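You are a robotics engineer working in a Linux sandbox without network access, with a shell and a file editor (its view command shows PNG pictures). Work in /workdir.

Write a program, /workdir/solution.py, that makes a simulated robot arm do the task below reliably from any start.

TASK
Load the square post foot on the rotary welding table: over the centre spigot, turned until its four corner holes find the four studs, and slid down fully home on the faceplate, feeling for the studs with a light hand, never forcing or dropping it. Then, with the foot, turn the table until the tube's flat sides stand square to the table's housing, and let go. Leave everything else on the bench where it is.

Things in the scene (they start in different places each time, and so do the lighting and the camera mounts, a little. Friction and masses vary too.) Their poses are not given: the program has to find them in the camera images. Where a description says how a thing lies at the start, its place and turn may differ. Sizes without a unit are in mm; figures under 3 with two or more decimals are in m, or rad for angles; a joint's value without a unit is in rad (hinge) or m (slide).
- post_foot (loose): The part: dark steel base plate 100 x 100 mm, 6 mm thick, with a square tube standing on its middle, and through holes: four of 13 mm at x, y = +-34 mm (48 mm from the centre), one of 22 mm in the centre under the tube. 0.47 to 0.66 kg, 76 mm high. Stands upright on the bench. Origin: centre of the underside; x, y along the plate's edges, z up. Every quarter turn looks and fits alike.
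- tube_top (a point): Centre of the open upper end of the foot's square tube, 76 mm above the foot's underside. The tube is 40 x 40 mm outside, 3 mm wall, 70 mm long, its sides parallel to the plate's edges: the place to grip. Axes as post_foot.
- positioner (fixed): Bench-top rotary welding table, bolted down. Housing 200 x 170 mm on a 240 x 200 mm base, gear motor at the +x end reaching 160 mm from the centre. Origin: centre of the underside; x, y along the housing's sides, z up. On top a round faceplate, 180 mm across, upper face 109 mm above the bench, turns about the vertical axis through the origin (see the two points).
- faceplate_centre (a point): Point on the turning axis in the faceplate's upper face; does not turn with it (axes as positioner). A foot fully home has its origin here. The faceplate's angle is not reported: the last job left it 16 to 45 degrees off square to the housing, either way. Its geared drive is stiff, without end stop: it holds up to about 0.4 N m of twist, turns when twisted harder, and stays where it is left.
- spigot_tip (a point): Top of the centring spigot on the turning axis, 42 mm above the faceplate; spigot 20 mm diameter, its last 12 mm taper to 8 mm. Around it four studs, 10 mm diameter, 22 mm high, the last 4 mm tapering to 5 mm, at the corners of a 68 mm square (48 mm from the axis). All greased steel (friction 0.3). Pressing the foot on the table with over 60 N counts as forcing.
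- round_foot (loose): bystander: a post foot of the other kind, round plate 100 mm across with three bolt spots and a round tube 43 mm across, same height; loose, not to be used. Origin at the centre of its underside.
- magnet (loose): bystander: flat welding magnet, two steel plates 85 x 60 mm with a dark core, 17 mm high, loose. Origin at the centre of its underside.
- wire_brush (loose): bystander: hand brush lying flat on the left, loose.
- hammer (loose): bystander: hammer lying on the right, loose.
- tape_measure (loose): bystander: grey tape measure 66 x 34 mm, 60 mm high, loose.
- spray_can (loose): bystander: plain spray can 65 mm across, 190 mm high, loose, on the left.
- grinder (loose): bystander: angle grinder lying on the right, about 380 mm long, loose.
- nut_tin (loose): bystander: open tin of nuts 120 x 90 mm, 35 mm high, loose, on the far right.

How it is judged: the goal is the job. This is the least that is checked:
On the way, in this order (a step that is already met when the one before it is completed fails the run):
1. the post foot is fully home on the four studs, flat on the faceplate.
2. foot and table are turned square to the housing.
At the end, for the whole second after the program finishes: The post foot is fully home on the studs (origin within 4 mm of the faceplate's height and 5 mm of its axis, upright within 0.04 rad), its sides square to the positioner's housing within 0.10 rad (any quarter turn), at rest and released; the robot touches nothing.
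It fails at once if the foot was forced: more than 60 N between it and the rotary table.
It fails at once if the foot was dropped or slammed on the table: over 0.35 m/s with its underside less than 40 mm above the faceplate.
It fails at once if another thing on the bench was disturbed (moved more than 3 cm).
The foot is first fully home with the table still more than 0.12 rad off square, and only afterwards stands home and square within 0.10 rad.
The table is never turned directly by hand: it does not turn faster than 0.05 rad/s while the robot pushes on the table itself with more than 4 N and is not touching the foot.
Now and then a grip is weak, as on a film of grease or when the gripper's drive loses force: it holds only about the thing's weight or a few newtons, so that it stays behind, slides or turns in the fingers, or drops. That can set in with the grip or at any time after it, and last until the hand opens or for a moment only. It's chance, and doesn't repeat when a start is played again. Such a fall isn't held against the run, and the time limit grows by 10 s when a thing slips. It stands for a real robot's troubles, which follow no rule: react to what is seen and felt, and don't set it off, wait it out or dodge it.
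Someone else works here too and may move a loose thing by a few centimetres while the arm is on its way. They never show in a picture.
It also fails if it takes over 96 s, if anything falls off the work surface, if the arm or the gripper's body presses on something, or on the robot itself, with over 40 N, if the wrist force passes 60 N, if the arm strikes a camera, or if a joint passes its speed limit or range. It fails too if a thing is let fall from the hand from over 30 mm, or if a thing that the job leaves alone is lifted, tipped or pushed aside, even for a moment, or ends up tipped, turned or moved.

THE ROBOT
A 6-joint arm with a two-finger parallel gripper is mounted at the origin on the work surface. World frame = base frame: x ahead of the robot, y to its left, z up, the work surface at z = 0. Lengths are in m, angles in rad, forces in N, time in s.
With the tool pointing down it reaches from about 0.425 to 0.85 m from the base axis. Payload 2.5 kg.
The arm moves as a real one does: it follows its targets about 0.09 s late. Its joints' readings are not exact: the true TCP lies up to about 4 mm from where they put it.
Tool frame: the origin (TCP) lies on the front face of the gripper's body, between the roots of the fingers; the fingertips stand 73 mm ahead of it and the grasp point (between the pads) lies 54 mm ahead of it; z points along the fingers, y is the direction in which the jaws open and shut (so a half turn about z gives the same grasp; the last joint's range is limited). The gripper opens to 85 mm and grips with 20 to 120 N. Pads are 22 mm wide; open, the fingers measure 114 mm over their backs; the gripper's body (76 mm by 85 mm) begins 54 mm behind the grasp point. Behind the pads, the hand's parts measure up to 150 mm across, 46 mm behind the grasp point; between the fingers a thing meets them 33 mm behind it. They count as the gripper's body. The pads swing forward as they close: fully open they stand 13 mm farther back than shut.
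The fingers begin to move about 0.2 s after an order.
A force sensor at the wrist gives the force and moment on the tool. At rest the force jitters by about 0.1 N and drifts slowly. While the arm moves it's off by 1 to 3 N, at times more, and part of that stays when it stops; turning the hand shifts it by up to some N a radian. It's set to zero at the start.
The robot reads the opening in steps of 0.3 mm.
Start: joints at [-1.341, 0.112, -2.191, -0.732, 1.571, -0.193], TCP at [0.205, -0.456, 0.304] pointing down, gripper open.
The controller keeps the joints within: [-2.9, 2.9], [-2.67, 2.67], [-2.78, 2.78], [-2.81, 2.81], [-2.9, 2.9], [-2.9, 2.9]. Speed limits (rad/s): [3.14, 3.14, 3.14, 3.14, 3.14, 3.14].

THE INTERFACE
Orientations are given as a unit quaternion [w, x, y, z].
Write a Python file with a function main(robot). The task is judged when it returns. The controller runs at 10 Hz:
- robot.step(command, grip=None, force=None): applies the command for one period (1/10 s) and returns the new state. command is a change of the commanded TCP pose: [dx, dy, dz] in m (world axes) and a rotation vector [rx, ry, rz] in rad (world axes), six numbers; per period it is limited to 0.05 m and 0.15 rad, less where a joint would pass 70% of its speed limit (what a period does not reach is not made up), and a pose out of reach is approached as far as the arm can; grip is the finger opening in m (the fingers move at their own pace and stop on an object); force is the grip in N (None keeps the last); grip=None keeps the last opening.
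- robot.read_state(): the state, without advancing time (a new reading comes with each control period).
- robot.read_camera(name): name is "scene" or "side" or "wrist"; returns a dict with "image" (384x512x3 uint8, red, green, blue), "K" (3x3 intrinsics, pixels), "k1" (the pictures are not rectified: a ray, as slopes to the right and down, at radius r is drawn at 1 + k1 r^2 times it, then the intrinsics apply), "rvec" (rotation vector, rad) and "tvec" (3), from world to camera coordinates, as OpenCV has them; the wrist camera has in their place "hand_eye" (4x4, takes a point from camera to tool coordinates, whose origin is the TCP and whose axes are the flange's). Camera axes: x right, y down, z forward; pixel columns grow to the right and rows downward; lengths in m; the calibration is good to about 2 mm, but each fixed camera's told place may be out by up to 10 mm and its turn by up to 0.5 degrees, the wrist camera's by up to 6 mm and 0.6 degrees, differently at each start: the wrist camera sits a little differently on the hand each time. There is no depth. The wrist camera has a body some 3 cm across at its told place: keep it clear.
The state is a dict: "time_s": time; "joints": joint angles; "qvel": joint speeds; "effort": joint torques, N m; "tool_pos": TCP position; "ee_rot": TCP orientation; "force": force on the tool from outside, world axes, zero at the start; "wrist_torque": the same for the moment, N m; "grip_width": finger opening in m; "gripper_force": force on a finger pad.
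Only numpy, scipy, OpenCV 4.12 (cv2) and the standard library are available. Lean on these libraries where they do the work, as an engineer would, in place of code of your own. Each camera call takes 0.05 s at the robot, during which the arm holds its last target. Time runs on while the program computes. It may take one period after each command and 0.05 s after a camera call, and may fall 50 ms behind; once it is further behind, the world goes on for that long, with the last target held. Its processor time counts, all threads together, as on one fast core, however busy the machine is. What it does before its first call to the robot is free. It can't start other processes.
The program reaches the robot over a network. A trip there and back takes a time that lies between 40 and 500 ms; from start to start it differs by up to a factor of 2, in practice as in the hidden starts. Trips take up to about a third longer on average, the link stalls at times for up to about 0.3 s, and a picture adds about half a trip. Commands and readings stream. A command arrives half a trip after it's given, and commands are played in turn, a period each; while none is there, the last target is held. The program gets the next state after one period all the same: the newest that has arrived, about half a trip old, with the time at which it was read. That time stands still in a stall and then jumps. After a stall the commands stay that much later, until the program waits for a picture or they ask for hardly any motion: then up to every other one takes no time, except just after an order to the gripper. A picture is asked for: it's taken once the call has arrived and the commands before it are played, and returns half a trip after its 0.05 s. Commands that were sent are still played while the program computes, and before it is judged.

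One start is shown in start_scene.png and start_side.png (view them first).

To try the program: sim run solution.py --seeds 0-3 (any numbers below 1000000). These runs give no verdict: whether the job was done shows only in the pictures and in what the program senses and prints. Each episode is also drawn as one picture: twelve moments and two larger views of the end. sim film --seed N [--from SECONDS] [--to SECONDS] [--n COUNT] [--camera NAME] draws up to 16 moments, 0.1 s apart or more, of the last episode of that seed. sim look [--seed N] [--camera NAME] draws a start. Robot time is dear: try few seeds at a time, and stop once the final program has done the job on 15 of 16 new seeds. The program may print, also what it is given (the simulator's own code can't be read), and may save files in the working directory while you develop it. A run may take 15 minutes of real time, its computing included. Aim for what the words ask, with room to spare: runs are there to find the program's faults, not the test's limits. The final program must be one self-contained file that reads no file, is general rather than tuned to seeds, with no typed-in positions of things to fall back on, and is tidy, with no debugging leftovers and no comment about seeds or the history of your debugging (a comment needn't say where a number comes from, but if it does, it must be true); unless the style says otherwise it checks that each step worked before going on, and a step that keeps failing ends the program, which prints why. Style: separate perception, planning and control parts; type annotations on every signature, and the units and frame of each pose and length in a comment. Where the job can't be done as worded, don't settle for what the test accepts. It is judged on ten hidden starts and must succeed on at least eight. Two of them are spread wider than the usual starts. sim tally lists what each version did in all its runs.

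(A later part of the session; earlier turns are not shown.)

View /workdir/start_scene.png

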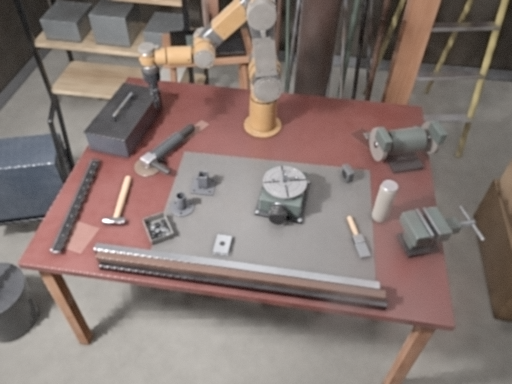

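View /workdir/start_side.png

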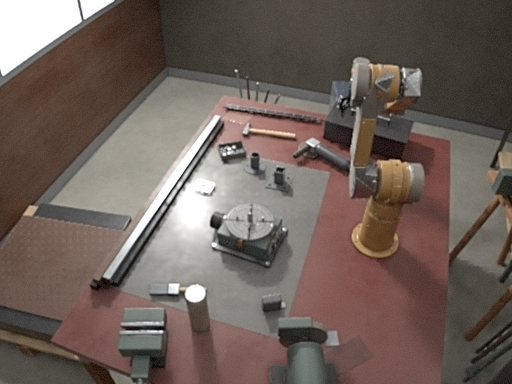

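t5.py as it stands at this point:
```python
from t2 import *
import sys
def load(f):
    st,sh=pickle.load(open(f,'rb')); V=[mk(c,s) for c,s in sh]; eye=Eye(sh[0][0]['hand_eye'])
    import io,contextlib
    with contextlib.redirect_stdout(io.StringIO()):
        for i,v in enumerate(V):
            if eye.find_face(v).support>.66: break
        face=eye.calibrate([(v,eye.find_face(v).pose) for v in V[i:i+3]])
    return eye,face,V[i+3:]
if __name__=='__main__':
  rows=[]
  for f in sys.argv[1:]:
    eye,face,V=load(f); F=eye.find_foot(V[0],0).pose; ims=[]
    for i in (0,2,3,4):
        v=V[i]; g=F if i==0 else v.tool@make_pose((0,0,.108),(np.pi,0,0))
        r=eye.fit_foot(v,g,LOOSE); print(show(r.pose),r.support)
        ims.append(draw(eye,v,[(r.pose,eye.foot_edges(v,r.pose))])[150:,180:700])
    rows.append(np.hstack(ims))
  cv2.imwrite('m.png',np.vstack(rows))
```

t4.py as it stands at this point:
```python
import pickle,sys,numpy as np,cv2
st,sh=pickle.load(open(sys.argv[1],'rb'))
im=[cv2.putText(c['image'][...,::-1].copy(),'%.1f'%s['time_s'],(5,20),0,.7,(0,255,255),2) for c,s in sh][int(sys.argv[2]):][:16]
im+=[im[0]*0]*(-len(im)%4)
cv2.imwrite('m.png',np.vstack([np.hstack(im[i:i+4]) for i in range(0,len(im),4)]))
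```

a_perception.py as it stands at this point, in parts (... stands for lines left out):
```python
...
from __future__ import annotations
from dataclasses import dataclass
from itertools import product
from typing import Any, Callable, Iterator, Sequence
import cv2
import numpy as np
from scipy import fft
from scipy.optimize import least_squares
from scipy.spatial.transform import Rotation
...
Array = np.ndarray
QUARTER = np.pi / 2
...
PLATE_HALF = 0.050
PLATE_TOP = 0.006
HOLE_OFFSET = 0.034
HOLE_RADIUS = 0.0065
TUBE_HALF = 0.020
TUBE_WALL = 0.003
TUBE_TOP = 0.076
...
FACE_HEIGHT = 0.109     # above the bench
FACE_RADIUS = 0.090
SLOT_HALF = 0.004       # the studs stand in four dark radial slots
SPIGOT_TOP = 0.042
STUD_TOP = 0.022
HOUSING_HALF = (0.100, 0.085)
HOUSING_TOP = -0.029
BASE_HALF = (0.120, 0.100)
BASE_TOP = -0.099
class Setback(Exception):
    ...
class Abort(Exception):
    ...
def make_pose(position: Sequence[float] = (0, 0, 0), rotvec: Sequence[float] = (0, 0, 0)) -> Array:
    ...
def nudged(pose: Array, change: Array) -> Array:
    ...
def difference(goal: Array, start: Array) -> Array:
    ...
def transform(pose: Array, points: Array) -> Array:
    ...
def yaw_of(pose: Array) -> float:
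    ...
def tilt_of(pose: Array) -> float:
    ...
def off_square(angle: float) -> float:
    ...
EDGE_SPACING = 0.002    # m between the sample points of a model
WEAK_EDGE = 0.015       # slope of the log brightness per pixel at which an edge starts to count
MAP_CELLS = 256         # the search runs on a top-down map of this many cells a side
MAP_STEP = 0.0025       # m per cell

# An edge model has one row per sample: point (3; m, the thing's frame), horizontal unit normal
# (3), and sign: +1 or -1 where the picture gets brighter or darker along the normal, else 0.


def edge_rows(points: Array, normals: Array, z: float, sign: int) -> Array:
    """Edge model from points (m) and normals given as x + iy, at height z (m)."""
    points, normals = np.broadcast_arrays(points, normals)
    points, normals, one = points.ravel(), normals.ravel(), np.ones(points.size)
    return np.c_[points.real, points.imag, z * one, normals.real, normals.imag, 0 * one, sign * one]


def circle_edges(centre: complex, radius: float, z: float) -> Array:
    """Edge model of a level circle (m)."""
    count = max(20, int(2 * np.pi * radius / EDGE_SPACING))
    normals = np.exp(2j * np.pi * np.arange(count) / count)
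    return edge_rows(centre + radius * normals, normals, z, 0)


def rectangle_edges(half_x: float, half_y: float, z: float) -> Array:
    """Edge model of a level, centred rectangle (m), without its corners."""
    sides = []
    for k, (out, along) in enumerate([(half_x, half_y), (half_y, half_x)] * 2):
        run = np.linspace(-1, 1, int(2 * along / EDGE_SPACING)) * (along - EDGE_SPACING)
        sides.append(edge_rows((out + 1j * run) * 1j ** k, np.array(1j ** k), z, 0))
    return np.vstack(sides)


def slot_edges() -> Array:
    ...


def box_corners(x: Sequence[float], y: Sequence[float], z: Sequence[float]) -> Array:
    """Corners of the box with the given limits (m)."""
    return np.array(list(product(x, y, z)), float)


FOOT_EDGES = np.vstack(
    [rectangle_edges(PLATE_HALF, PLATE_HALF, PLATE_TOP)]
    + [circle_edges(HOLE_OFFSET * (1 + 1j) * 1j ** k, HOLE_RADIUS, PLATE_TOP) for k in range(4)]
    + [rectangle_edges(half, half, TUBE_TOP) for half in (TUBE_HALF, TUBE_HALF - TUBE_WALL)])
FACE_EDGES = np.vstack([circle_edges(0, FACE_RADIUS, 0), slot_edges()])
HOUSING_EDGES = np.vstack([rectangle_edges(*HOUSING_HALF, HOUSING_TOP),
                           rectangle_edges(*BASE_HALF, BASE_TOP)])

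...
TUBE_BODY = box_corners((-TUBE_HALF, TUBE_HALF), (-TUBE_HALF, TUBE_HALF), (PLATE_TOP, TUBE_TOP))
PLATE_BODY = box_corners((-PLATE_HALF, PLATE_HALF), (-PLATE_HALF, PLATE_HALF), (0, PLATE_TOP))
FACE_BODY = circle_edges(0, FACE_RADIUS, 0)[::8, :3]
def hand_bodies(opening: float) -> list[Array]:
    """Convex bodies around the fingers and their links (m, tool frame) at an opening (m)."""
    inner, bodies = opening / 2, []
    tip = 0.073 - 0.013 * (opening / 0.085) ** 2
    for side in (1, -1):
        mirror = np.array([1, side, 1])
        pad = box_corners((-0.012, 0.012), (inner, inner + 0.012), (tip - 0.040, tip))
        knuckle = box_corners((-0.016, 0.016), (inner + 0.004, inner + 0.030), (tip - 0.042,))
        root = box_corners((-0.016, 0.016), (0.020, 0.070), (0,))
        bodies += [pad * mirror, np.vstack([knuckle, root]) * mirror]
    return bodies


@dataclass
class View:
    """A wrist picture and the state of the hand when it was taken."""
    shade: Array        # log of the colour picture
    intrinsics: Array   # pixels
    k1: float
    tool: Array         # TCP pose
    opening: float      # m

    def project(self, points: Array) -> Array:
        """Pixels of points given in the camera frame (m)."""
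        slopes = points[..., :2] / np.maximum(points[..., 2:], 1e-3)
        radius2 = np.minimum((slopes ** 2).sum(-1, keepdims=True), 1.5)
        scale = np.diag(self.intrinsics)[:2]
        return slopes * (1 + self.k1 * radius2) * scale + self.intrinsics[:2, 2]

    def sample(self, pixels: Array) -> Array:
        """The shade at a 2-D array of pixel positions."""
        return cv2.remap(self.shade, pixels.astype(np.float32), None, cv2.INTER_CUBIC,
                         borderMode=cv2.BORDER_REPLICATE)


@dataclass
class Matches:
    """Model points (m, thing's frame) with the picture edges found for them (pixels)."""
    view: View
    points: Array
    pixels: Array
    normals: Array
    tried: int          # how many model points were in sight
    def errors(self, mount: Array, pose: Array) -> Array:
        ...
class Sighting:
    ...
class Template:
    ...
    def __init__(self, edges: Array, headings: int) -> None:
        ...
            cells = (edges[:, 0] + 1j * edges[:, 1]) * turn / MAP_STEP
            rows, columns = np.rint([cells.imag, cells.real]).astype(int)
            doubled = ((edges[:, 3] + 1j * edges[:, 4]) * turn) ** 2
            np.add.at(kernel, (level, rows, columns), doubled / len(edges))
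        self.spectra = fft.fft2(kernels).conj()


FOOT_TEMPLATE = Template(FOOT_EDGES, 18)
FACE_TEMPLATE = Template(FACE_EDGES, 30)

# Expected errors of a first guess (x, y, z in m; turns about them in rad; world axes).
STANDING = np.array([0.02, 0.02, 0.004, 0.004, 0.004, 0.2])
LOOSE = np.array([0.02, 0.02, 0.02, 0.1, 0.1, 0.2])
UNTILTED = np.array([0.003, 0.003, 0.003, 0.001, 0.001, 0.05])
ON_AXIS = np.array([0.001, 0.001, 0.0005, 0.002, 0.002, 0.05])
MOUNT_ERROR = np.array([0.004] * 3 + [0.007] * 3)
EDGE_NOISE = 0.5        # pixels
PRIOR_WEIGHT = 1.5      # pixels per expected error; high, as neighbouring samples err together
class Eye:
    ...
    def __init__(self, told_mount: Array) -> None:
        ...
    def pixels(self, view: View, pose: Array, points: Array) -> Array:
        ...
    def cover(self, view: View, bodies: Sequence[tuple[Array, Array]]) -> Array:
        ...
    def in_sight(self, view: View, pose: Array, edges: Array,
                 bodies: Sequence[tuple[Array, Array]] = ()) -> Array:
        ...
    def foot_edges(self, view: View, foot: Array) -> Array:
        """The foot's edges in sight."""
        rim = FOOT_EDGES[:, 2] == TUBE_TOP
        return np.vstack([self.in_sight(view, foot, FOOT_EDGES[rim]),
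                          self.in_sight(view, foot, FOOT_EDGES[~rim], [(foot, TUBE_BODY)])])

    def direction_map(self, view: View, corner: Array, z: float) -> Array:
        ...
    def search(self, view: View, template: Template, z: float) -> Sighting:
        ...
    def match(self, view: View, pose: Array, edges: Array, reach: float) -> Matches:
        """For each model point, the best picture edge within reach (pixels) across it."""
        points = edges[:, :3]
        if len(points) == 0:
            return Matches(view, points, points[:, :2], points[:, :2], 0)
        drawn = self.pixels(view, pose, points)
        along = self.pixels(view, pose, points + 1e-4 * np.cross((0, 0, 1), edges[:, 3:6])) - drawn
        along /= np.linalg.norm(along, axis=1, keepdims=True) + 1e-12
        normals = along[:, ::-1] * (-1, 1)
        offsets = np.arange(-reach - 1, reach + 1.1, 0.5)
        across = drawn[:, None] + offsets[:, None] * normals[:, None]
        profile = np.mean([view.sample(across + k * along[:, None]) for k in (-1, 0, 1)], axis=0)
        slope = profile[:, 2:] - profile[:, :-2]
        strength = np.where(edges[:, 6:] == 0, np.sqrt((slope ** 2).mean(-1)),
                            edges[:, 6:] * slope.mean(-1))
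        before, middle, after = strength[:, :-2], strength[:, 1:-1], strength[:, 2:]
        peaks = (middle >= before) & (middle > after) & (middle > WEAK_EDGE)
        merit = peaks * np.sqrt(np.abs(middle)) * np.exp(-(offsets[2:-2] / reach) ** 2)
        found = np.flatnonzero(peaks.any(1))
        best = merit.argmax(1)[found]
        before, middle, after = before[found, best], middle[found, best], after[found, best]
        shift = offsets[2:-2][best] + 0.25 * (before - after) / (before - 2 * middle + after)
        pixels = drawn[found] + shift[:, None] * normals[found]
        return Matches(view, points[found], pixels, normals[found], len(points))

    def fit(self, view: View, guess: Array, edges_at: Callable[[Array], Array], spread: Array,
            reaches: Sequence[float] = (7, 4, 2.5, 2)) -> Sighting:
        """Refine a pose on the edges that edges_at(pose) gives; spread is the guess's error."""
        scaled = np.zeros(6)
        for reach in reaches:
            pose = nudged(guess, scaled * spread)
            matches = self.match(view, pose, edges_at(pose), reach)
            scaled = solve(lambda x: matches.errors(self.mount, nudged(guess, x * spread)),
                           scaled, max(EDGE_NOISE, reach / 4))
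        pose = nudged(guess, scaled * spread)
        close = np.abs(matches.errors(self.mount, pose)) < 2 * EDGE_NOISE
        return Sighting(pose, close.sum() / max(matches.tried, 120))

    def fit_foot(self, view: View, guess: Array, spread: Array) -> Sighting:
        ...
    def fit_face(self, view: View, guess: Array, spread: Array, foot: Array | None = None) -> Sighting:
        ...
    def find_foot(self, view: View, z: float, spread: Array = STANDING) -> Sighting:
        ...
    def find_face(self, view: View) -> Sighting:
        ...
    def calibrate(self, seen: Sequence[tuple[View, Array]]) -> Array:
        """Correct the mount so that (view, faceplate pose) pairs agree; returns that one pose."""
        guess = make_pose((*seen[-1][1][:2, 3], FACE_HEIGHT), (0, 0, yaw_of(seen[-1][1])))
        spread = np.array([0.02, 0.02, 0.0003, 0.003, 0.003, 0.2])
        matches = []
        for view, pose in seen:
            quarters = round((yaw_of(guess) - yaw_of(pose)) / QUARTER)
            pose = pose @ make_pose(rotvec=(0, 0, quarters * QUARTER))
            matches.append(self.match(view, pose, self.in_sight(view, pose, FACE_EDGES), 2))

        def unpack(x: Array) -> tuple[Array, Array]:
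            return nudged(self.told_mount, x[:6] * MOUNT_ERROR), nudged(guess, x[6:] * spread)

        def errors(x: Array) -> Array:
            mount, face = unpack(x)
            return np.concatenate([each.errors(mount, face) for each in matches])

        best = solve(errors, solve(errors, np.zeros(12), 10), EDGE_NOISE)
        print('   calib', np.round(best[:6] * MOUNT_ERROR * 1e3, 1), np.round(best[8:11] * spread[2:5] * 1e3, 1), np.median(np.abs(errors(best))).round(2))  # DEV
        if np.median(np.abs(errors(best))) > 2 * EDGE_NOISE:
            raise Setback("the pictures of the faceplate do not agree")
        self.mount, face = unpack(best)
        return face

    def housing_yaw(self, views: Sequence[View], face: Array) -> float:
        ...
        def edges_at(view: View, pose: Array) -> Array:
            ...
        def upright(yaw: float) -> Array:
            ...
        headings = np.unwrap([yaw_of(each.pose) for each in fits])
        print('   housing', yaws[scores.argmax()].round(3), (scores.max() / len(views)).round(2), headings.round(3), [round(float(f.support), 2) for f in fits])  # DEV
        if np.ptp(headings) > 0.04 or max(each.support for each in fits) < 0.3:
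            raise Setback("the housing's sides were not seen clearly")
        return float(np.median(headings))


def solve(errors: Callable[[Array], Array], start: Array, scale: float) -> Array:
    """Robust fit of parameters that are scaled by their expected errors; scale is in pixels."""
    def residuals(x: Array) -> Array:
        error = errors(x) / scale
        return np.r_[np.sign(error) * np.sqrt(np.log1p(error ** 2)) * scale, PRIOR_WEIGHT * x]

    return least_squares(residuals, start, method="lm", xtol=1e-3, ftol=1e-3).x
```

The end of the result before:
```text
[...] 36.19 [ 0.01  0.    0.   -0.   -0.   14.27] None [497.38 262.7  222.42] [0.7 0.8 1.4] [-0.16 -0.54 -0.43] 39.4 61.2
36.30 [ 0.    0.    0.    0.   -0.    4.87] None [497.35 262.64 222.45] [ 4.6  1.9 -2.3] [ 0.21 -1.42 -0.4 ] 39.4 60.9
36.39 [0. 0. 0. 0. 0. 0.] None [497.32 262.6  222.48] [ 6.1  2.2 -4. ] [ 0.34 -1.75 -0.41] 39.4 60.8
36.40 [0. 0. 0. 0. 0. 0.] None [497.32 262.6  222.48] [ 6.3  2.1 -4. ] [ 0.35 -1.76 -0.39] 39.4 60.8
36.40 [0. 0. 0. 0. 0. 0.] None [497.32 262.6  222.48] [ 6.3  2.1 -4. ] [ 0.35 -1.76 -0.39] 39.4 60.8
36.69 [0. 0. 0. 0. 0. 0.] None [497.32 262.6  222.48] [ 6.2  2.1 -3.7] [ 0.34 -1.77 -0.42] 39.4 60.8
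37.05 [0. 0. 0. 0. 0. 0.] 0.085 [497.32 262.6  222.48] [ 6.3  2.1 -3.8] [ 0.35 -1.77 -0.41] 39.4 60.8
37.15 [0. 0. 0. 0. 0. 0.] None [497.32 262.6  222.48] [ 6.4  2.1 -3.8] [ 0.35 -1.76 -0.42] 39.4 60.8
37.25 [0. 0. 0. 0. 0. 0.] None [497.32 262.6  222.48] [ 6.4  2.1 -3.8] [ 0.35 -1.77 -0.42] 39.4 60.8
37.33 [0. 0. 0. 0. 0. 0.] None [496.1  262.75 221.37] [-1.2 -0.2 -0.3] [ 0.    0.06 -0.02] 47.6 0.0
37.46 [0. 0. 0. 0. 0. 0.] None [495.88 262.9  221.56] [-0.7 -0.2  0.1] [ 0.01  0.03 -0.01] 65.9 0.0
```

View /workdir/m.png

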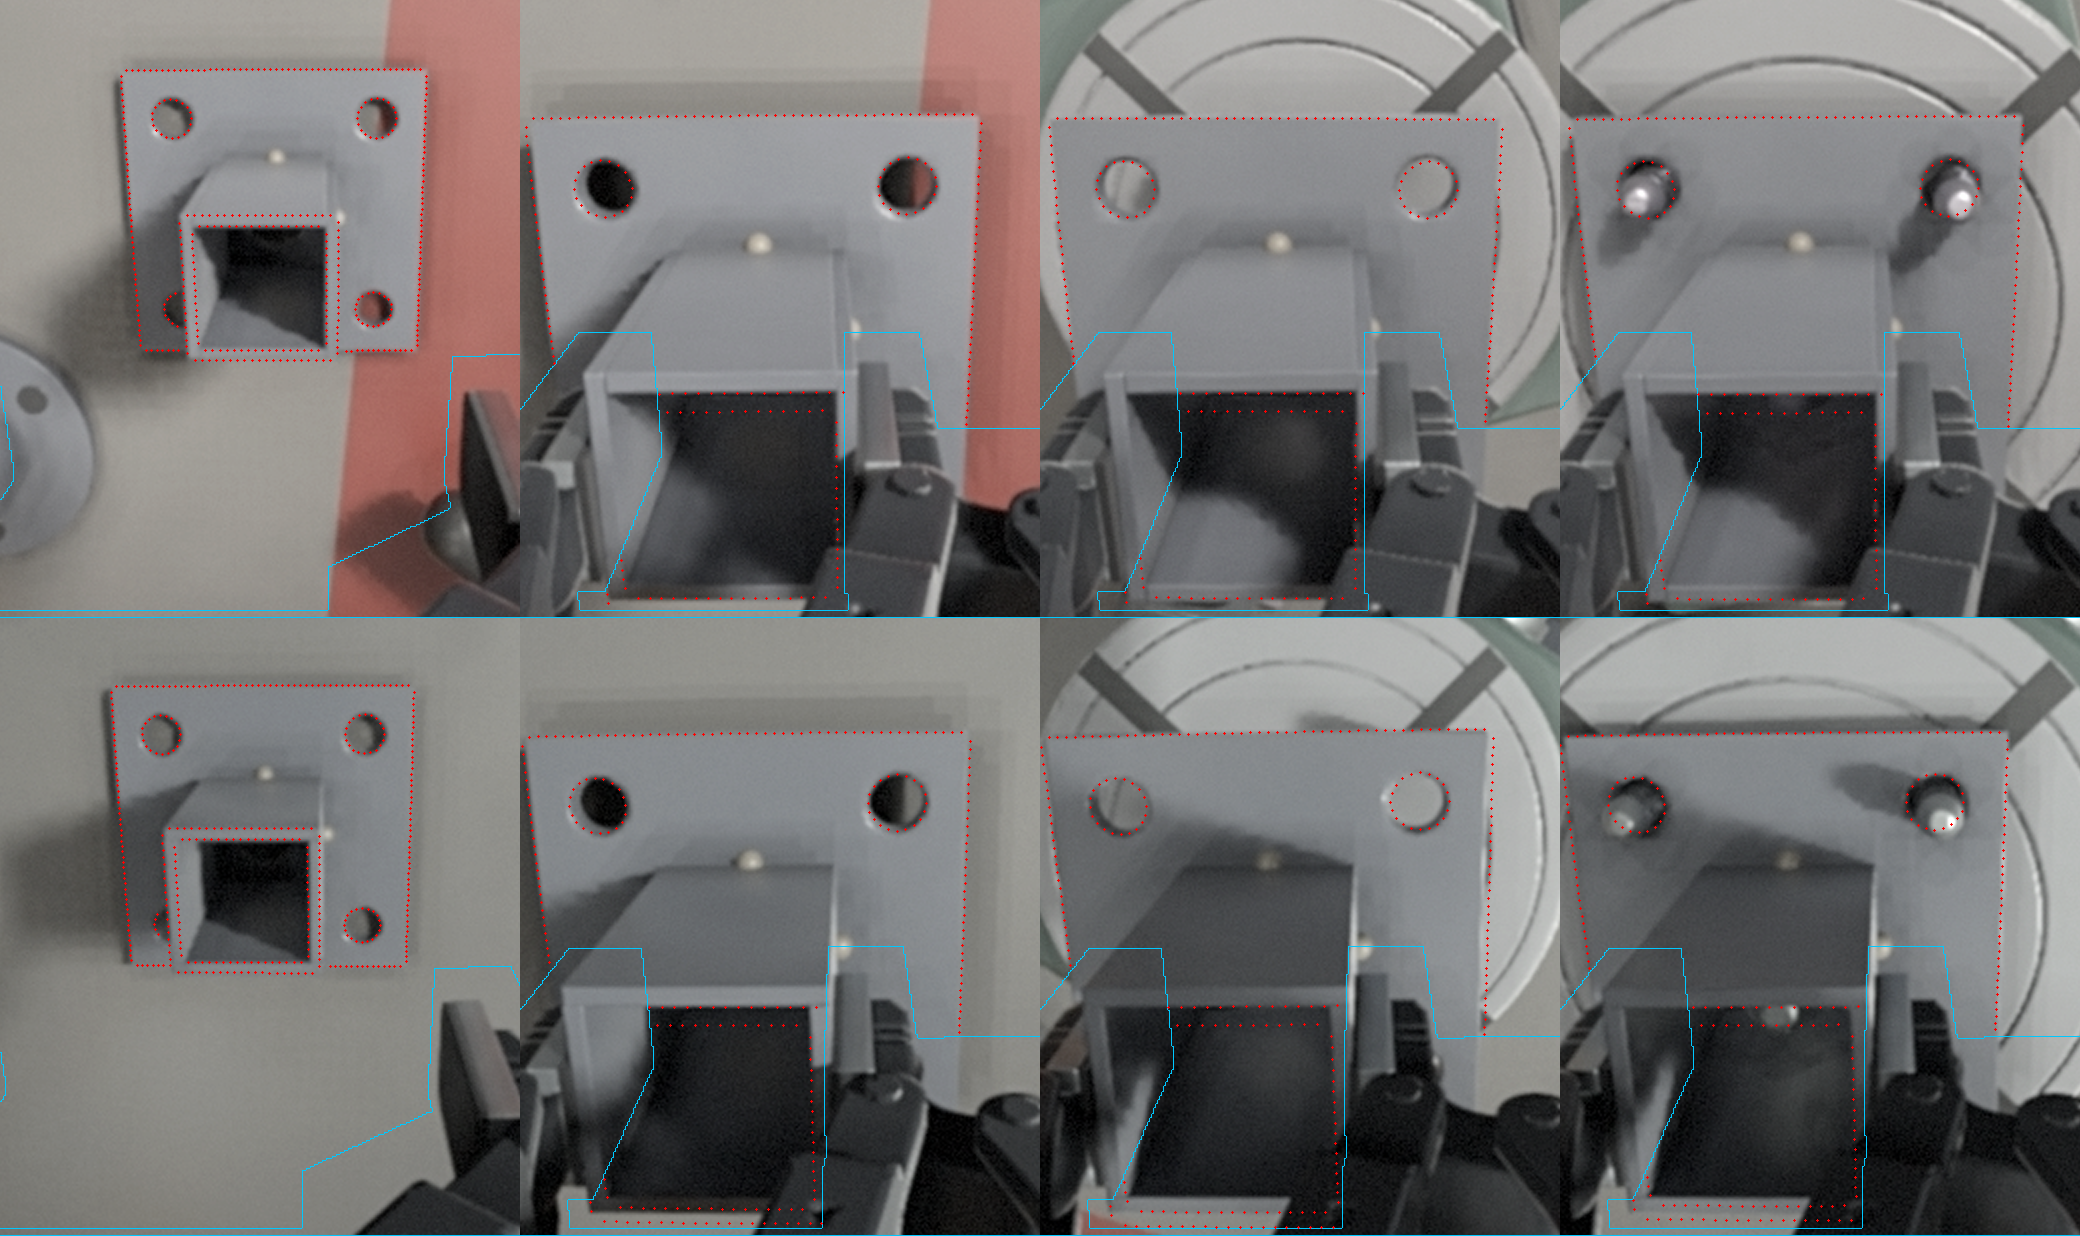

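```bash
cd /workdir; python3 - <<'E'
s=open('a_perception.py').read()
s=s.replace('''def rectangle_edges(half_x: float, half_y: float, z: float) -> Array:
    """Edge model of a level, centred rectangle (m), without its corners."""''','''def rectangle_edges(half_x: float, half_y: float, z: float, sign: int = 0) -> Array:
    """Edge model of a level, centred rectangle (m), without its corners; normals point outward."""''')
s=s.replace("np.array(1j ** k), z, 0))","np.array(1j ** k), z, sign))")
s=s.replace('''FOOT_EDGES = np.vstack(
    [rect''','''BORE_HALF = TUBE_HALF - TUBE_WALL
FOOT_EDGES = np.vstack(
    [rect''')
s=s.replace("+ [rectangle_edges(half, half, TUBE_TOP) for half in (TUBE_HALF, TUBE_HALF - TUBE_WALL)])","+ [rectangle_edges(BORE_HALF, BORE_HALF, TUBE_TOP, 1)])")
s=s.replace("FOOT_TEMPLATE = Template(FOOT_EDGES, 18)","FOOT_TEMPLATE = Template(np.vstack([FOOT_EDGES, rectangle_edges(TUBE_HALF, TUBE_HALF, TUBE_TOP)]), 18)")
open('a_perception.py','w').write(s)
E
cat > t6.py <<'E'
from t5 import *
np.set_printoptions(suppress=True,linewidth=200)
for f in sorted(glob.glob('data/run*')):
    eye,face,V=load(f); print(f)
    for v in V:
        if v.opening>.06:
            z=0 if np.linalg.norm((v.tool-face)[:2,3])>.1 else .109
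            g=eye.search(v,FOOT_TEMPLATE,z); r=eye.fit_foot(v,g.pose,LOOSE); u=eye.fit_foot(v,g.pose,STANDING);print('  open',round(g.support,2),round(r.support,2),round(u.support,2),show(r.pose),show(u.pose)[0])
        else:
            g=v.tool@make_pose((0,0,.108),(np.pi,0,0)); r=eye.fit_foot(v,g,LOOSE);u=eye.fit_foot(v,g,UNTILTED)
            print('  held',round(r.support,2),round(u.support,2),(difference(np.linalg.solve(v.tool,r.pose),np.linalg.solve(v.tool,g))*1e3).round(1),(np.linalg.solve(v.tool,u.pose)[:3,3]*1e3).round(1))
E
OMP_NUM_THREADS=1 python3 t6.py
```

```text
data/run_253771.pkl
  open 0.69 0.87 0.88 (array([ 627.2, -242.2,    1.1]), -0.359, 0.007) [ 627.2 -242.1    0.9]
  open 0.58 0.9 0.91 (array([ 627.5, -241.9,    1. ]), -0.36, 0.005) [ 627.5 -241.9    1. ]
  held 0.86 0.88 [ 1.  -0.9 -1.1  3.1  2.8  4.6] [  0.9  -0.9 106.7]
  held 0.81 0.74 [ 1.5 -0.8 -0.8 -2.5 11.1 -6.9] [  1.2  -0.8 106.9]
  held 0.87 0.84 [ 1.1 -0.8 -1.1 -2.2  4.4  1.5] [  1.1  -0.9 106.8]
  held 0.86 0.82 [ 1.  -0.8 -1.   0.7  6.2 -0.6] [  0.9  -0.8 106.9]
  open 0.57 0.81 0.8 (array([439.3, 243. , 110. ]), 0.305, 0.01) [439.2 243.  109.9]
data/run_65264926.pkl
  open 0.63 0.88 0.86 (array([ 373.5, -199.2,    2. ]), -0.498, 0.01) [ 373.5 -199.2    1.9]
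  open 0.61 0.85 0.87 (array([ 373.6, -199.2,    2.2]), -0.498, 0.003) [ 373.6 -199.2    2.1]
  held 0.82 0.75 [ 1.1 -0.1  0.4 -1.1 13.2 -0.2] [  0.9  -0.2 107.8]
  held 0.85 0.8 [ 1.2 -0.4  0.5  0.5 17.   1.4] [  1.1  -0.3 107.5]
  held 0.82 0.81 [ 0.3 -0.4  0.6  0.1  4.8  1.6] [  0.2  -0.4 108.3]
  held 0.9 0.81 [ 0.6 -0.9  1.1  7.7 13.5  2.1] [  0.5  -0.9 108.3]
  open 0.57 0.81 0.83 (array([534.9, 137.1, 108.6]), -0.144, 0.007) [534.9 137.  109. ]
data/run_67345574.pkl
  open 0.63 0.92 0.9 (array([ 426.3, -123.8,    2.4]), -0.63, 0.009) [ 426.2 -123.7    2.2]
  open 0.6 0.87 0.87 (array([ 426.6, -123.6,    2.5]), -0.63, 0.006) [ 426.6 -123.5    2.5]
  held 0.83 0.77 [ 1.3 -1.  -0.6 -0.8 12.1  5. ] [  1.1  -1.  107.3]
  held 0.83 0.78 [ 0.9 -0.9  0.3 -1.4 13.2 -0.4] [  0.6  -1.  107.7]
  held 0.83 0.75 [ 0.9 -0.6 -0.2 -4.  10.1  1.1] [  0.8  -0.7 107.3]
  held 0.82 0.8 [ 0.  -0.7  0.8 -2.6  6.6  2.2] [  0.   -0.8 108. ]
  open 0.49 0.77 0.78 (array([465.5, 347.5, 111. ]), 0.198, 0.006) [465.5 347.5 110.8]
data/run_68257501.pkl
  open 0.67 0.86 0.86 (array([ 463.7, -212.9,    1.4]), -0.101, 0.005) [ 463.7 -212.9    1.3]
  open 0.61 0.93 0.93 (array([ 463.5, -213. ,    1.5]), -0.098, 0.003) [ 463.5 -213.     1.5]
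  held 0.82 0.75 [ 0.7 -0.6  0.6  1.7 20.9  3.1] [  0.5  -0.5 108. ]
  held 0.7 0.8 [ 0.7 -0.5  0.8  4.4  8.1 -2.7] [  0.9   0.1 107. ]
  held 0.72 0.74 [ 0.7 -1.2  0.9 11.8 18.8  7.7] [  0.7  -0.5 107. ]
  held 0.69 0.65 [ 1.4 -1.2  0.6  9.9 17.3  2.3] [  1.5  -0.3 106.1]
  open 0.59 0.79 0.78 (array([504.9, 321.2, 109.9]), -0.179, 0.005) [504.9 321.2 109.9]
data/run_69159721.pkl
  open 0.62 0.87 0.86 (array([ 537.1, -202. ,    1.1]), -0.437, 0.012) [ 537.  -201.9    0.8]
  open 0.57 0.91 0.88 (array([ 537.8, -202.1,    1.6]), -0.436, 0.008) [ 537.8 -202.1    1.8]
  held 0.83 0.74 [ 0.8 -0.6 -0.1 -3.3 15.7  1.2] [  0.6  -0.6 107.3]
  held 0.87 0.76 [ 0.9 -1.1  0.9  3.5 24.5  3.1] [  0.4  -0.6 107.7]
  held 0.86 0.82 [-0.1 -1.4  0.8  7.5  9.1  3.7] [ -0.2  -1.4 108.2]
  held 0.88 0.82 [ 0.1 -1.2  0.9  5.5 13.6  1.6] [ -0.   -1.2 108.2]
  open 0.55 0.81 0.83 (array([457.7, 216. , 109.2]), 0.092, 0.003) [457.7 216.  109.1]
data/run_69446503.pkl
  open 0.57 0.88 0.92 (array([ 472.2, -182.7,    1.9]), 0.215, 0.008) [ 472.  -182.7    1.5]
  open 0.53 0.95 0.93 (array([ 472. , -182.5,    1.7]), 0.215, 0.003) [ 472.  -182.5    1.6]
  held 0.65 0.65 [  2.2   0.9   1.5 -17.   34.5   0.6] [  2.4  -0.  105. ]
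  open 0.63 0.89 0.9 (array([ 471.9, -182.3,    2. ]), 0.21, 0.002) [ 471.9 -182.3    2. ]
  open 0.59 0.91 0.91 (array([ 471.6, -182. ,    2. ]), 0.21, 0.004) [ 471.6 -182.     1.9]
  held 0.84 0.79 [ 0.2 -0.8  0.3  6.9  5.   7.1] [  0.2  -0.8 108. ]
  held 0.83 0.72 [ 1.  -0.7  0.9  1.  20.3  0.9] [  0.7  -0.7 108.1]
  held 0.8 0.75 [ 0.5 -0.4  0.6 -3.3 10.7  2.8] [  0.4  -0.5 108.1]
  held 0.83 0.86 [-0.1 -0.6  0.3  3.   1.8  5.9] [ -0.2  -0.5 108.5]
  open 0.51 0.51 0.48 (array([522. , 136.3, 111.1]), 0.108, 0.041) [521.4 134.9 113.3]
data/run_71671031.pkl
  open 0.61 0.88 0.86 (array([ 652.3, -204.6,    1.2]), 0.7, 0.013) [ 652.3 -204.5    1. ]
  open 0.57 0.88 0.86 (array([ 652.3, -204.1,    0.7]), 0.701, 0.01) [ 652.3 -204.     0.6]
  held 0.81 0.74 [ 1.6 -0.5 -1.1 -5.7 12.8  0.4] [  1.4  -0.6 106.5]
  held 0.88 0.7 [ 1.5 -0.9  0.1  1.3 20.4  3.5] [  1.3  -0.7 106.7]
  held 0.87 0.81 [ 0.1 -1.2 -0.   7.3  3.4 -0.3] [  0.1  -1.2 107.8]
  held 0.9 0.86 [ 0.7 -0.5 -1.7 -4.2  2.3  0.2] [  0.6  -0.6 106.3]
  open 0.53 0.8 0.8 (array([501.9, 169. , 111.4]), -0.308, 0.011) [501.9 168.9 110.8]
data/run_72352311.pkl
  open 0.71 0.89 0.89 (array([ 554.8, -295.2,    2.1]), 0.112, 0.009) [ 554.6 -295.2    1.7]
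  open 0.64 0.86 0.87 (array([ 555.1, -295.1,    2.4]), 0.11, 0.01) [ 555.  -295.1    2.2]
  held 0.84 0.77 [ 0.2 -1.6  1.3 23.6  7.5  0.4] [  0.2  -1.7 108.7]
  held 0.72 0.72 [-0.5 -1.7  2.2 23.4  8.5 11.1] [ -0.5  -1.7 109.8]
  held 0.77 0.7 [-0.2 -1.1  1.6 18.3  4.6  1.4] [ -0.2  -1.2 109.3]
  held 0.71 0.72 [ 0.2 -1.   1.8 15.7 12.2 -1.1] [  0.1  -1.1 109.3]
  held 0.73 0.74 [ 0.1 -1.   1.5 16.7  2.1  1.6] [  0.   -1.1 109.2]
  held 0.75 0.65 [ 1.1 -0.7  1.5 13.4 31.2  4.9] [  0.9  -0.6 108. ]
  open 0.55 0.82 0.81 (array([498.6, 263.6, 111.1]), -0.085, 0.009) [498.5 263.7 111. ]
data/run_72428265.pkl
  open 0.7 0.87 0.86 (array([ 547.2, -139. ,    1.6]), 0.168, 0.006) [ 547.3 -139.     1.6]
  open 0.58 0.95 0.93 (array([ 547.4, -139. ,    1.7]), 0.167, 0.004) [ 547.3 -139.     1.7]
  held 0.84 0.81 [ 0.3 -0.6  0.2 -0.5  9.   3. ] [  0.2  -0.6 107.9]
  held 0.85 0.74 [ 0.8 -1.   1.1  2.1 22.1  1.8] [  0.6  -0.8 107.8]
  held 0.88 0.82 [-0.4 -1.4  1.3  8.6  8.2  1.9] [ -0.4  -1.4 108.8]
  held 0.79 0.74 [ 0.1 -0.8 -0.3 -1.5  6.1  2.6] [ -0.   -0.8 107.7]
  open 0.58 0.8 0.81 (array([586.6, 121.3, 111.4]), -0.302, 0.014) [586.6 121.2 111.3]
```

```bash
cd /workdir; python3 - <<'E'
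s=open('a_perception.py').read()
s=s.replace('''def circle_edges(centre: complex, radius: float, z: float) -> Array:
    """Edge model of a level circle (m)."""''','''def circle_edges(centre: complex, radius: float, z: float, outward: int = 1) -> Array:
    """Edge model of a level circle (m); its normals point outward (1) or inward (-1)."""''')
s=s.replace("radius * normals, normals, z, 0)","radius * normals, outward * normals, z, 0)")
s=s.replace("HOLE_RADIUS, PLATE_TOP) for","HOLE_RADIUS, PLATE_TOP, -1) for")
s=s.replace('''        rim = FOOT_EDGES[:, 2] == TUBE_TOP
        return np.vstack([self.in_sight(view, foot, FOOT_EDGES[rim]),
                          self.in_sight(view, foot, FOOT_EDGES[~rim], [(foot, TUBE_BODY)])])''','''        rim, plate = (FOOT_EDGES[FOOT_EDGES[:, 2] == z] for z in (TUBE_TOP, PLATE_TOP))
        camera = np.linalg.solve(foot, view.tool @ self.mount)[:3, 3]
        # Where the plate's side shows, either its upper or its lower edge may be the clearer one.
        plate[((camera - plate[:, :3]) * plate[:, 3:6]).sum(1) > 0, 2] = PLATE_TOP / 2
        return np.vstack([self.in_sight(view, foot, rim),
                          self.in_sight(view, foot, plate, [(foot, TUBE_BODY)])])''')
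open('a_perception.py','w').write(s)
E
OMP_NUM_THREADS=1 python3 t6.py; python3 t4.py data/run_69446503.pkl 3
```

View /workdir/m.png

```text
data/run_253771.pkl
  open 0.69 0.84 0.83 (array([ 626.9, -242. ,    1. ]), -0.359, 0.008) [ 627.  -242.     0.9]
  open 0.58 0.83 0.83 (array([ 627.2, -241.8,    0.7]), -0.359, 0.005) [ 627.2 -241.8    0.7]
  held 0.79 0.79 [ 0.5 -0.9 -1.2  7.5 -3.5  3.8] [  0.5  -0.9 107.1]
  held 0.89 0.84 [ 1.4 -0.9 -0.6 -2.1 10.8  2.7] [  1.3  -1.  106.8]
  held 0.84 0.86 [ 0.6 -0.8 -1.3 -2.2 -2.5  2.7] [  0.6  -0.9 107. ]
  held 0.83 0.84 [ 0.5 -0.8 -1.1  1.  -0.4 -0.4] [  0.5  -0.8 107. ]
  open 0.57 0.82 0.79 (array([439.1, 242.9, 109.8]), 0.306, 0.009) [439.  242.9 109.8]
data/run_65264926.pkl
  open 0.63 0.84 0.81 (array([ 373.2, -199.1,    2.1]), -0.498, 0.016) [ 373.3 -199.1    2.3]
  open 0.61 0.83 0.81 (array([ 373.4, -199.1,    2.1]), -0.499, 0.002) [ 373.4 -199.1    2.1]
  held 0.81 0.73 [ 0.7 -0.1  0.4 -1.   9.  -1.6] [  0.6  -0.2 108.1]
  held 0.87 0.82 [ 0.8 -0.4  0.6  1.3 11.9  3.3] [  0.7  -0.4 107.9]
  held 0.8 0.79 [-0.2 -0.5  0.8  0.9  0.4  1.9] [ -0.2  -0.4 108.8]
  held 0.89 0.77 [ 0.3 -0.9  1.2  7.8  9.6  2.1] [  0.2  -0.9 108.6]
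  open 0.57 0.82 0.83 (array([534.7, 137.2, 108.6]), -0.143, 0.004) [534.6 137.1 108.8]
data/run_67345574.pkl
  open 0.63 0.87 0.85 (array([ 426.1, -123.6,    2.3]), -0.63, 0.006) [ 426.1 -123.5    2.2]
  open 0.6 0.84 0.82 (array([ 426.3, -123.3,    2.1]), -0.629, 0.004) [ 426.4 -123.3    2.2]
  held 0.81 0.8 [ 0.8 -1.  -0.6 -0.6  6.1  4.1] [  0.7  -1.  107.1]
  held 0.86 0.81 [ 0.4 -0.9  0.4 -1.3  8.1 -0.3] [  0.3  -0.9 108. ]
  held 0.82 0.83 [ 0.4 -0.7 -0.  -3.6  4.8  1.7] [  0.3  -0.7 107.6]
  held 0.76 0.77 [-0.4 -0.8  0.3 -1.  -2.1  2.2] [ -0.4  -0.8 108.5]
  open 0.49 0.81 0.81 (array([465.3, 347.4, 110.9]), 0.198, 0.007) [465.3 347.4 110.6]
data/run_68257501.pkl
  open 0.67 0.81 0.81 (array([ 463.6, -212.9,    1.3]), -0.102, 0.006) [ 463.6 -212.9    1.2]
  open 0.61 0.85 0.87 (array([ 463.3, -213. ,    1.4]), -0.098, 0.004) [ 463.3 -213.     1.3]
  held 0.81 0.78 [ 0.2 -0.7  0.7  2.5 14.5  3.1] [  0.1  -0.5 108. ]
  held 0.73 0.69 [ 0.3 -0.6  0.9  5.2  6.9 -2.1] [  0.3  -0.4 108.4]
  held 0.76 0.75 [ 0.2 -1.2  0.9 12.  12.9  5.3] [  0.3  -0.6 107.4]
  held 0.73 0.66 [ 0.9 -1.2  0.9  9.4 14.7  1.8] [  1.1  -0.4 106.6]
  open 0.59 0.79 0.78 (array([504.7, 321.2, 109.6]), -0.179, 0.005) [504.7 321.3 109.6]
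data/run_69159721.pkl
  open 0.62 0.84 0.81 (array([ 536.6, -201.7,    0.9]), -0.435, 0.01) [ 536.6 -201.7    1. ]
  open 0.57 0.85 0.83 (array([ 537.5, -202. ,    1.5]), -0.436, 0.007) [ 537.5 -201.9    1.6]
  held 0.81 0.74 [ 0.4 -0.6  0.1 -3.6 11.7 -0.8] [  0.2  -0.7 107.5]
  held 0.89 0.75 [ 0.3 -1.1  1.1  5.3 18.5  4.2] [  0.3  -1.  107.9]
  held 0.88 0.86 [-0.6 -1.4  0.8  8.2  3.5  4.3] [ -0.6  -1.4 108.5]
  held 0.87 0.76 [-0.5 -0.9  2.   0.8 15.3 -2.1] [ -0.5  -1.2 108.5]
  open 0.55 0.82 0.84 (array([457.5, 216.1, 108.8]), 0.09, 0.003) [457.5 216.  108.7]
data/run_69446503.pkl
  open 0.57 0.81 0.85 (array([ 471.6, -182.7,    1.6]), 0.216, 0.006) [ 471.6 -182.7    1.6]
  open 0.53 0.89 0.89 (array([ 471.7, -182.5,    1.3]), 0.215, 0.003) [ 471.7 -182.6    1.2]
  held 0.71 0.65 [  1.7   0.8   1.  -14.8  25.2   1.6] [  1.9   0.1 105.4]
  open 0.63 0.89 0.87 (array([ 471.6, -182.3,    1.9]), 0.21, 0.003) [ 471.6 -182.3    1.9]
  open 0.59 0.83 0.79 (array([ 471.2, -182.1,    1.8]), 0.209, 0.003) [ 471.2 -182.1    1.8]
  held 0.79 0.75 [-0.2 -0.8  0.3  7.3  0.2  7.3] [ -0.2  -0.8 108.3]
  held 0.89 0.79 [ 0.5 -0.7  1.   1.6 14.1  4. ] [  0.4  -0.7 108.3]
  held 0.81 0.8 [-0.  -0.4  0.9 -3.3  6.1  2.7] [ -0.   -0.5 108.2]
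  held 0.77 0.78 [-0.6 -0.6  0.3  2.6 -3.2  6. ] [ -0.6  -0.5 108.8]
  open 0.51 0.51 0.45 (array([522.6, 135.6, 112.3]), 0.111, 0.04) [522.1 134.9 113.7]
data/run_71671031.pkl
  open 0.61 0.84 0.84 (array([ 652.3, -204.5,    1.1]), 0.7, 0.012) [ 652.3 -204.4    1. ]
  open 0.57 0.8 0.78 (array([ 652. , -203.8,    0.4]), 0.701, 0.01) [ 652.1 -203.8    0.4]
  held 0.83 0.75 [ 1.  -0.6 -1.  -4.9  6.5  0.3] [  0.9  -0.6 106.8]
  held 0.9 0.81 [ 0.8 -0.8  0.   0.6 12.2  3.6] [  0.7  -0.7 107.3]
  held 0.9 0.86 [-0.5 -1.2  0.2  6.9 -2.1 -0.5] [ -0.5  -1.1 108.4]
  held 0.87 0.83 [ 0.1 -0.5 -1.7 -3.9 -4.8 -0.6] [  0.1  -0.6 106.7]
  open 0.53 0.83 0.83 (array([501.8, 168.8, 111. ]), -0.308, 0.009) [501.8 168.7 110.6]
data/run_72352311.pkl
  open 0.71 0.86 0.87 (array([ 554.5, -295.2,    2.2]), 0.112, 0.006) [ 554.4 -295.2    2.2]
  open 0.64 0.79 0.78 (array([ 554.9, -295.1,    2.5]), 0.11, 0.008) [ 554.9 -295.1    2.4]
  held 0.79 0.77 [-0.3 -1.6  1.3 24.4  0.1 -0.6] [ -0.2  -1.7 109.1]
  held 0.66 0.63 [-1.  -1.7  2.3 22.8  1.5 13.6] [ -0.9  -1.7 109.8]
  held 0.75 0.69 [-0.7 -1.1  1.6 18.4 -2.5  2.9] [ -0.6  -1.2 109.6]
  held 0.71 0.7 [-0.3 -1.   1.8 15.3  5.8  0.1] [ -0.3  -1.1 109.5]
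  held 0.72 0.69 [-0.4 -1.   1.4 16.9 -3.4  0.3] [ -0.3  -1.2 109.4]
  held 0.79 0.72 [ 0.6 -0.7  1.8 13.2 26.8  4.3] [  0.4  -0.9 108.5]
  open 0.55 0.83 0.83 (array([498.4, 263.7, 110.8]), -0.086, 0.008) [498.3 263.7 110.7]
data/run_72428265.pkl
  open 0.7 0.86 0.83 (array([ 547. , -139. ,    1.5]), 0.167, 0.008) [ 547.  -139.     1.6]
  open 0.58 0.91 0.91 (array([ 547.1, -139. ,    1.5]), 0.166, 0.004) [ 547.1 -139.     1.5]
  held 0.76 0.75 [-0.1 -0.6  0.1 -0.3  3.4  2.5] [ -0.2  -0.6 107.9]
  held 0.87 0.79 [ 0.2 -1.   1.2  2.1 15.9  2.6] [  0.2  -0.9 108.2]
  held 0.86 0.83 [-0.8 -1.4  1.5  8.6  3.7  1.9] [ -0.9  -1.4 109.3]
  held 0.81 0.8 [-0.4 -0.8 -0.4 -1.3  0.3  2.7] [ -0.4  -0.8 107.6]
  open 0.58 0.82 0.83 (array([586.5, 121. , 111.1]), -0.3, 0.013) [586.5 121.  110.9]
```

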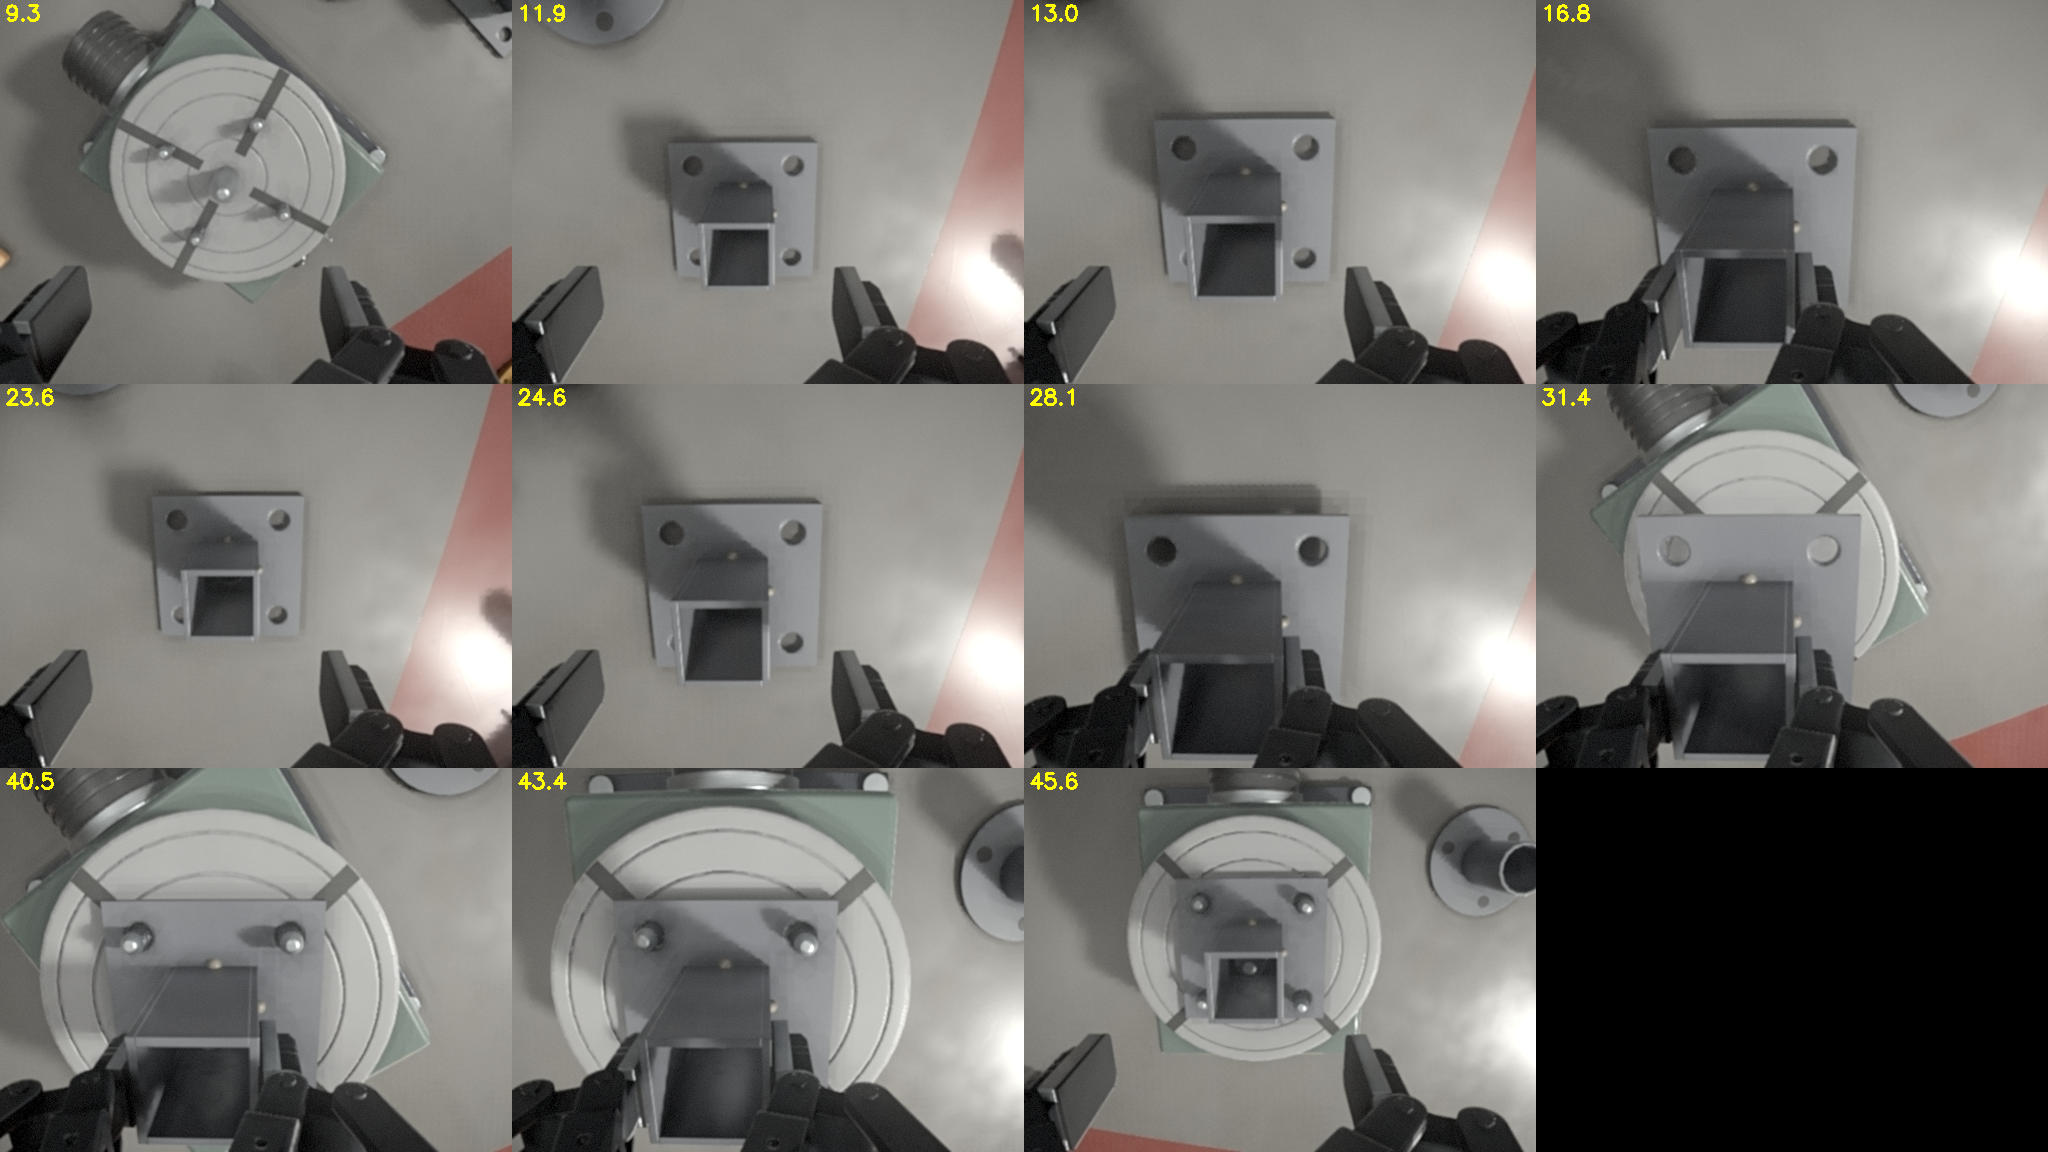

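```bash
cd /workdir; cat > t7.py <<'E'
from t5 import *
np.set_printoptions(suppress=True,linewidth=200)
rng=np.random.default_rng(0); good={0:[],1:[]};bad={0:[],1:[]};t=time.process_time();n=0;tilt=[]
for f in sorted(glob.glob('data/run*')):
    eye,face,V=load(f)
    for v in V:
        k=int(v.opening<.06)
        if not k:
            z=0 if np.linalg.norm((v.tool-face)[:2,3])>.1 else .109
            g=eye.search(v,FOOT_TEMPLATE,z).pose
            if z: g[:3,3]=face[:3,3]
        else: g=v.tool@make_pose((0,0,.108),(np.pi,0,0))
        G=[nudged(g,np.r_[rng.normal(size=2)*.002,d,0,0,rng.normal()*.02]) for d in (0.007,0.003,-.003,-.007,-.014,-.021)]
        r=[eye.fit_foot(v,x,LOOSE) for x in [g]+G]; b=max(r,key=lambda x:x.support)
        if np.linalg.norm((b.pose-g)[:3,3])>.004: print(f,k,'best differs',(difference(b.pose,g)*1e3).round(1),[round(float(x.support),2) for x in r])
        tilt.append(tilt_of(b.pose))
        for x in r: (good if np.linalg.norm((x.pose-b.pose)[:3,3])<.003 else bad)[k].append(x.support/b.support if 0 else x.support)
for k in (0,1): print(k,len(good[k]),np.percentile(good[k],[0,5,50,100]).round(2),len(bad[k]),np.percentile(bad[k],[50,90,100]).round(2))
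print(np.percentile(tilt,[50,90,100]))
E
export OMP_NUM_THREADS=1; python3 t7.py; python3 - <<'E'
s=open('a_perception.py').read()
s=s.replace("    normals: Array\n    tried","    normals: Array\n    weights: Array      # from 0 for a faint edge to 1 for a clear one\n    tried")
s=s.replace("points[:, :2], points[:, :2], 0)","points[:, :2], points[:, :2], np.zeros(0), 0)")
s=s.replace("        return Matches(view, points[found], pixels, normals[found], len(points))","        weights = middle ** 2 / (middle ** 2 + (2 * WEAK_EDGE) ** 2)\n        return Matches(view, points[found], pixels, normals[found], weights, len(points))")
s=s.replace("for k in (-1, 0, 1)], axis=0)","for k in range(-2, 3)], axis=0)")
s=s.replace("close.sum() / max","matches.weights[close].sum() / max")
s=s.replace("""x * spread)),
                           scaled, max(""","""x * spread)),
                           matches.weights, scaled, max(""")
s=s.replace("best = solve(errors, solve(errors, np.zeros(12), 10), EDGE_NOISE)","weights = np.concatenate([each.weights for each in matches])\n        best = solve(errors, weights, solve(errors, weights, np.zeros(12), 10), EDGE_NOISE)")
s=s.replace("Array], start: Array, scale","Array], weights: Array, start: Array, scale")
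s=s.replace("np.sqrt(np.log1p(error ** 2))","np.sqrt(weights * np.log1p(error ** 2))")
open('a_perception.py','w').write(s)
E
python3 t7.py; sed -i 's/(7, 4, 2.5, 2)/(12, 7, 4, 2.5, 2)/' a_perception.py; python3 t7.py
```

```text
data/run_69446503.pkl 1 best differs [ -0.3   1.1 -10.3   0.4  19.6  -4.9] [0.71, 0.69, 0.7, 0.72, 0.89, 0.78, 0.84]
data/run_69446503.pkl 1 best differs [ -1.7  -1.6 -11.3 -31.3  33.8 -13.2] [0.79, 0.75, 0.8, 0.75, 0.79, 0.83, 0.75]
0 116 [0.56 0.74 0.83 0.92] 87 [0.6  0.71 0.8 ]
1 125 [0.51 0.68 0.79 0.9 ] 148 [0.65 0.75 0.82]
[0.00949128 0.04303948 0.06497098]
data/run_69446503.pkl 1 best differs [ -0.5   0.5 -14.4   0.2   0.3  -3.7] [0.49, 0.5, 0.49, 0.51, 0.63, 0.71, 0.71]
0 127 [0.54 0.62 0.71 0.83] 69 [0.46 0.55 0.63]
1 140 [0.39 0.49 0.67 0.83] 133 [0.5  0.59 0.67]
[0.00952274 0.03713501 0.06061855]
data/run_69446503.pkl 1 best differs [ -0.5   0.5 -14.4   0.2   0.3  -3.8] [0.59, 0.21, 0.52, 0.71, 0.7, 0.71, 0.71]
0 152 [0.47 0.63 0.72 0.84] 37 [0.46 0.55 0.68]
1 175 [0.42 0.53 0.69 0.84] 98 [0.51 0.61 0.69]
[0.00868682 0.03943074 0.06251454]
```

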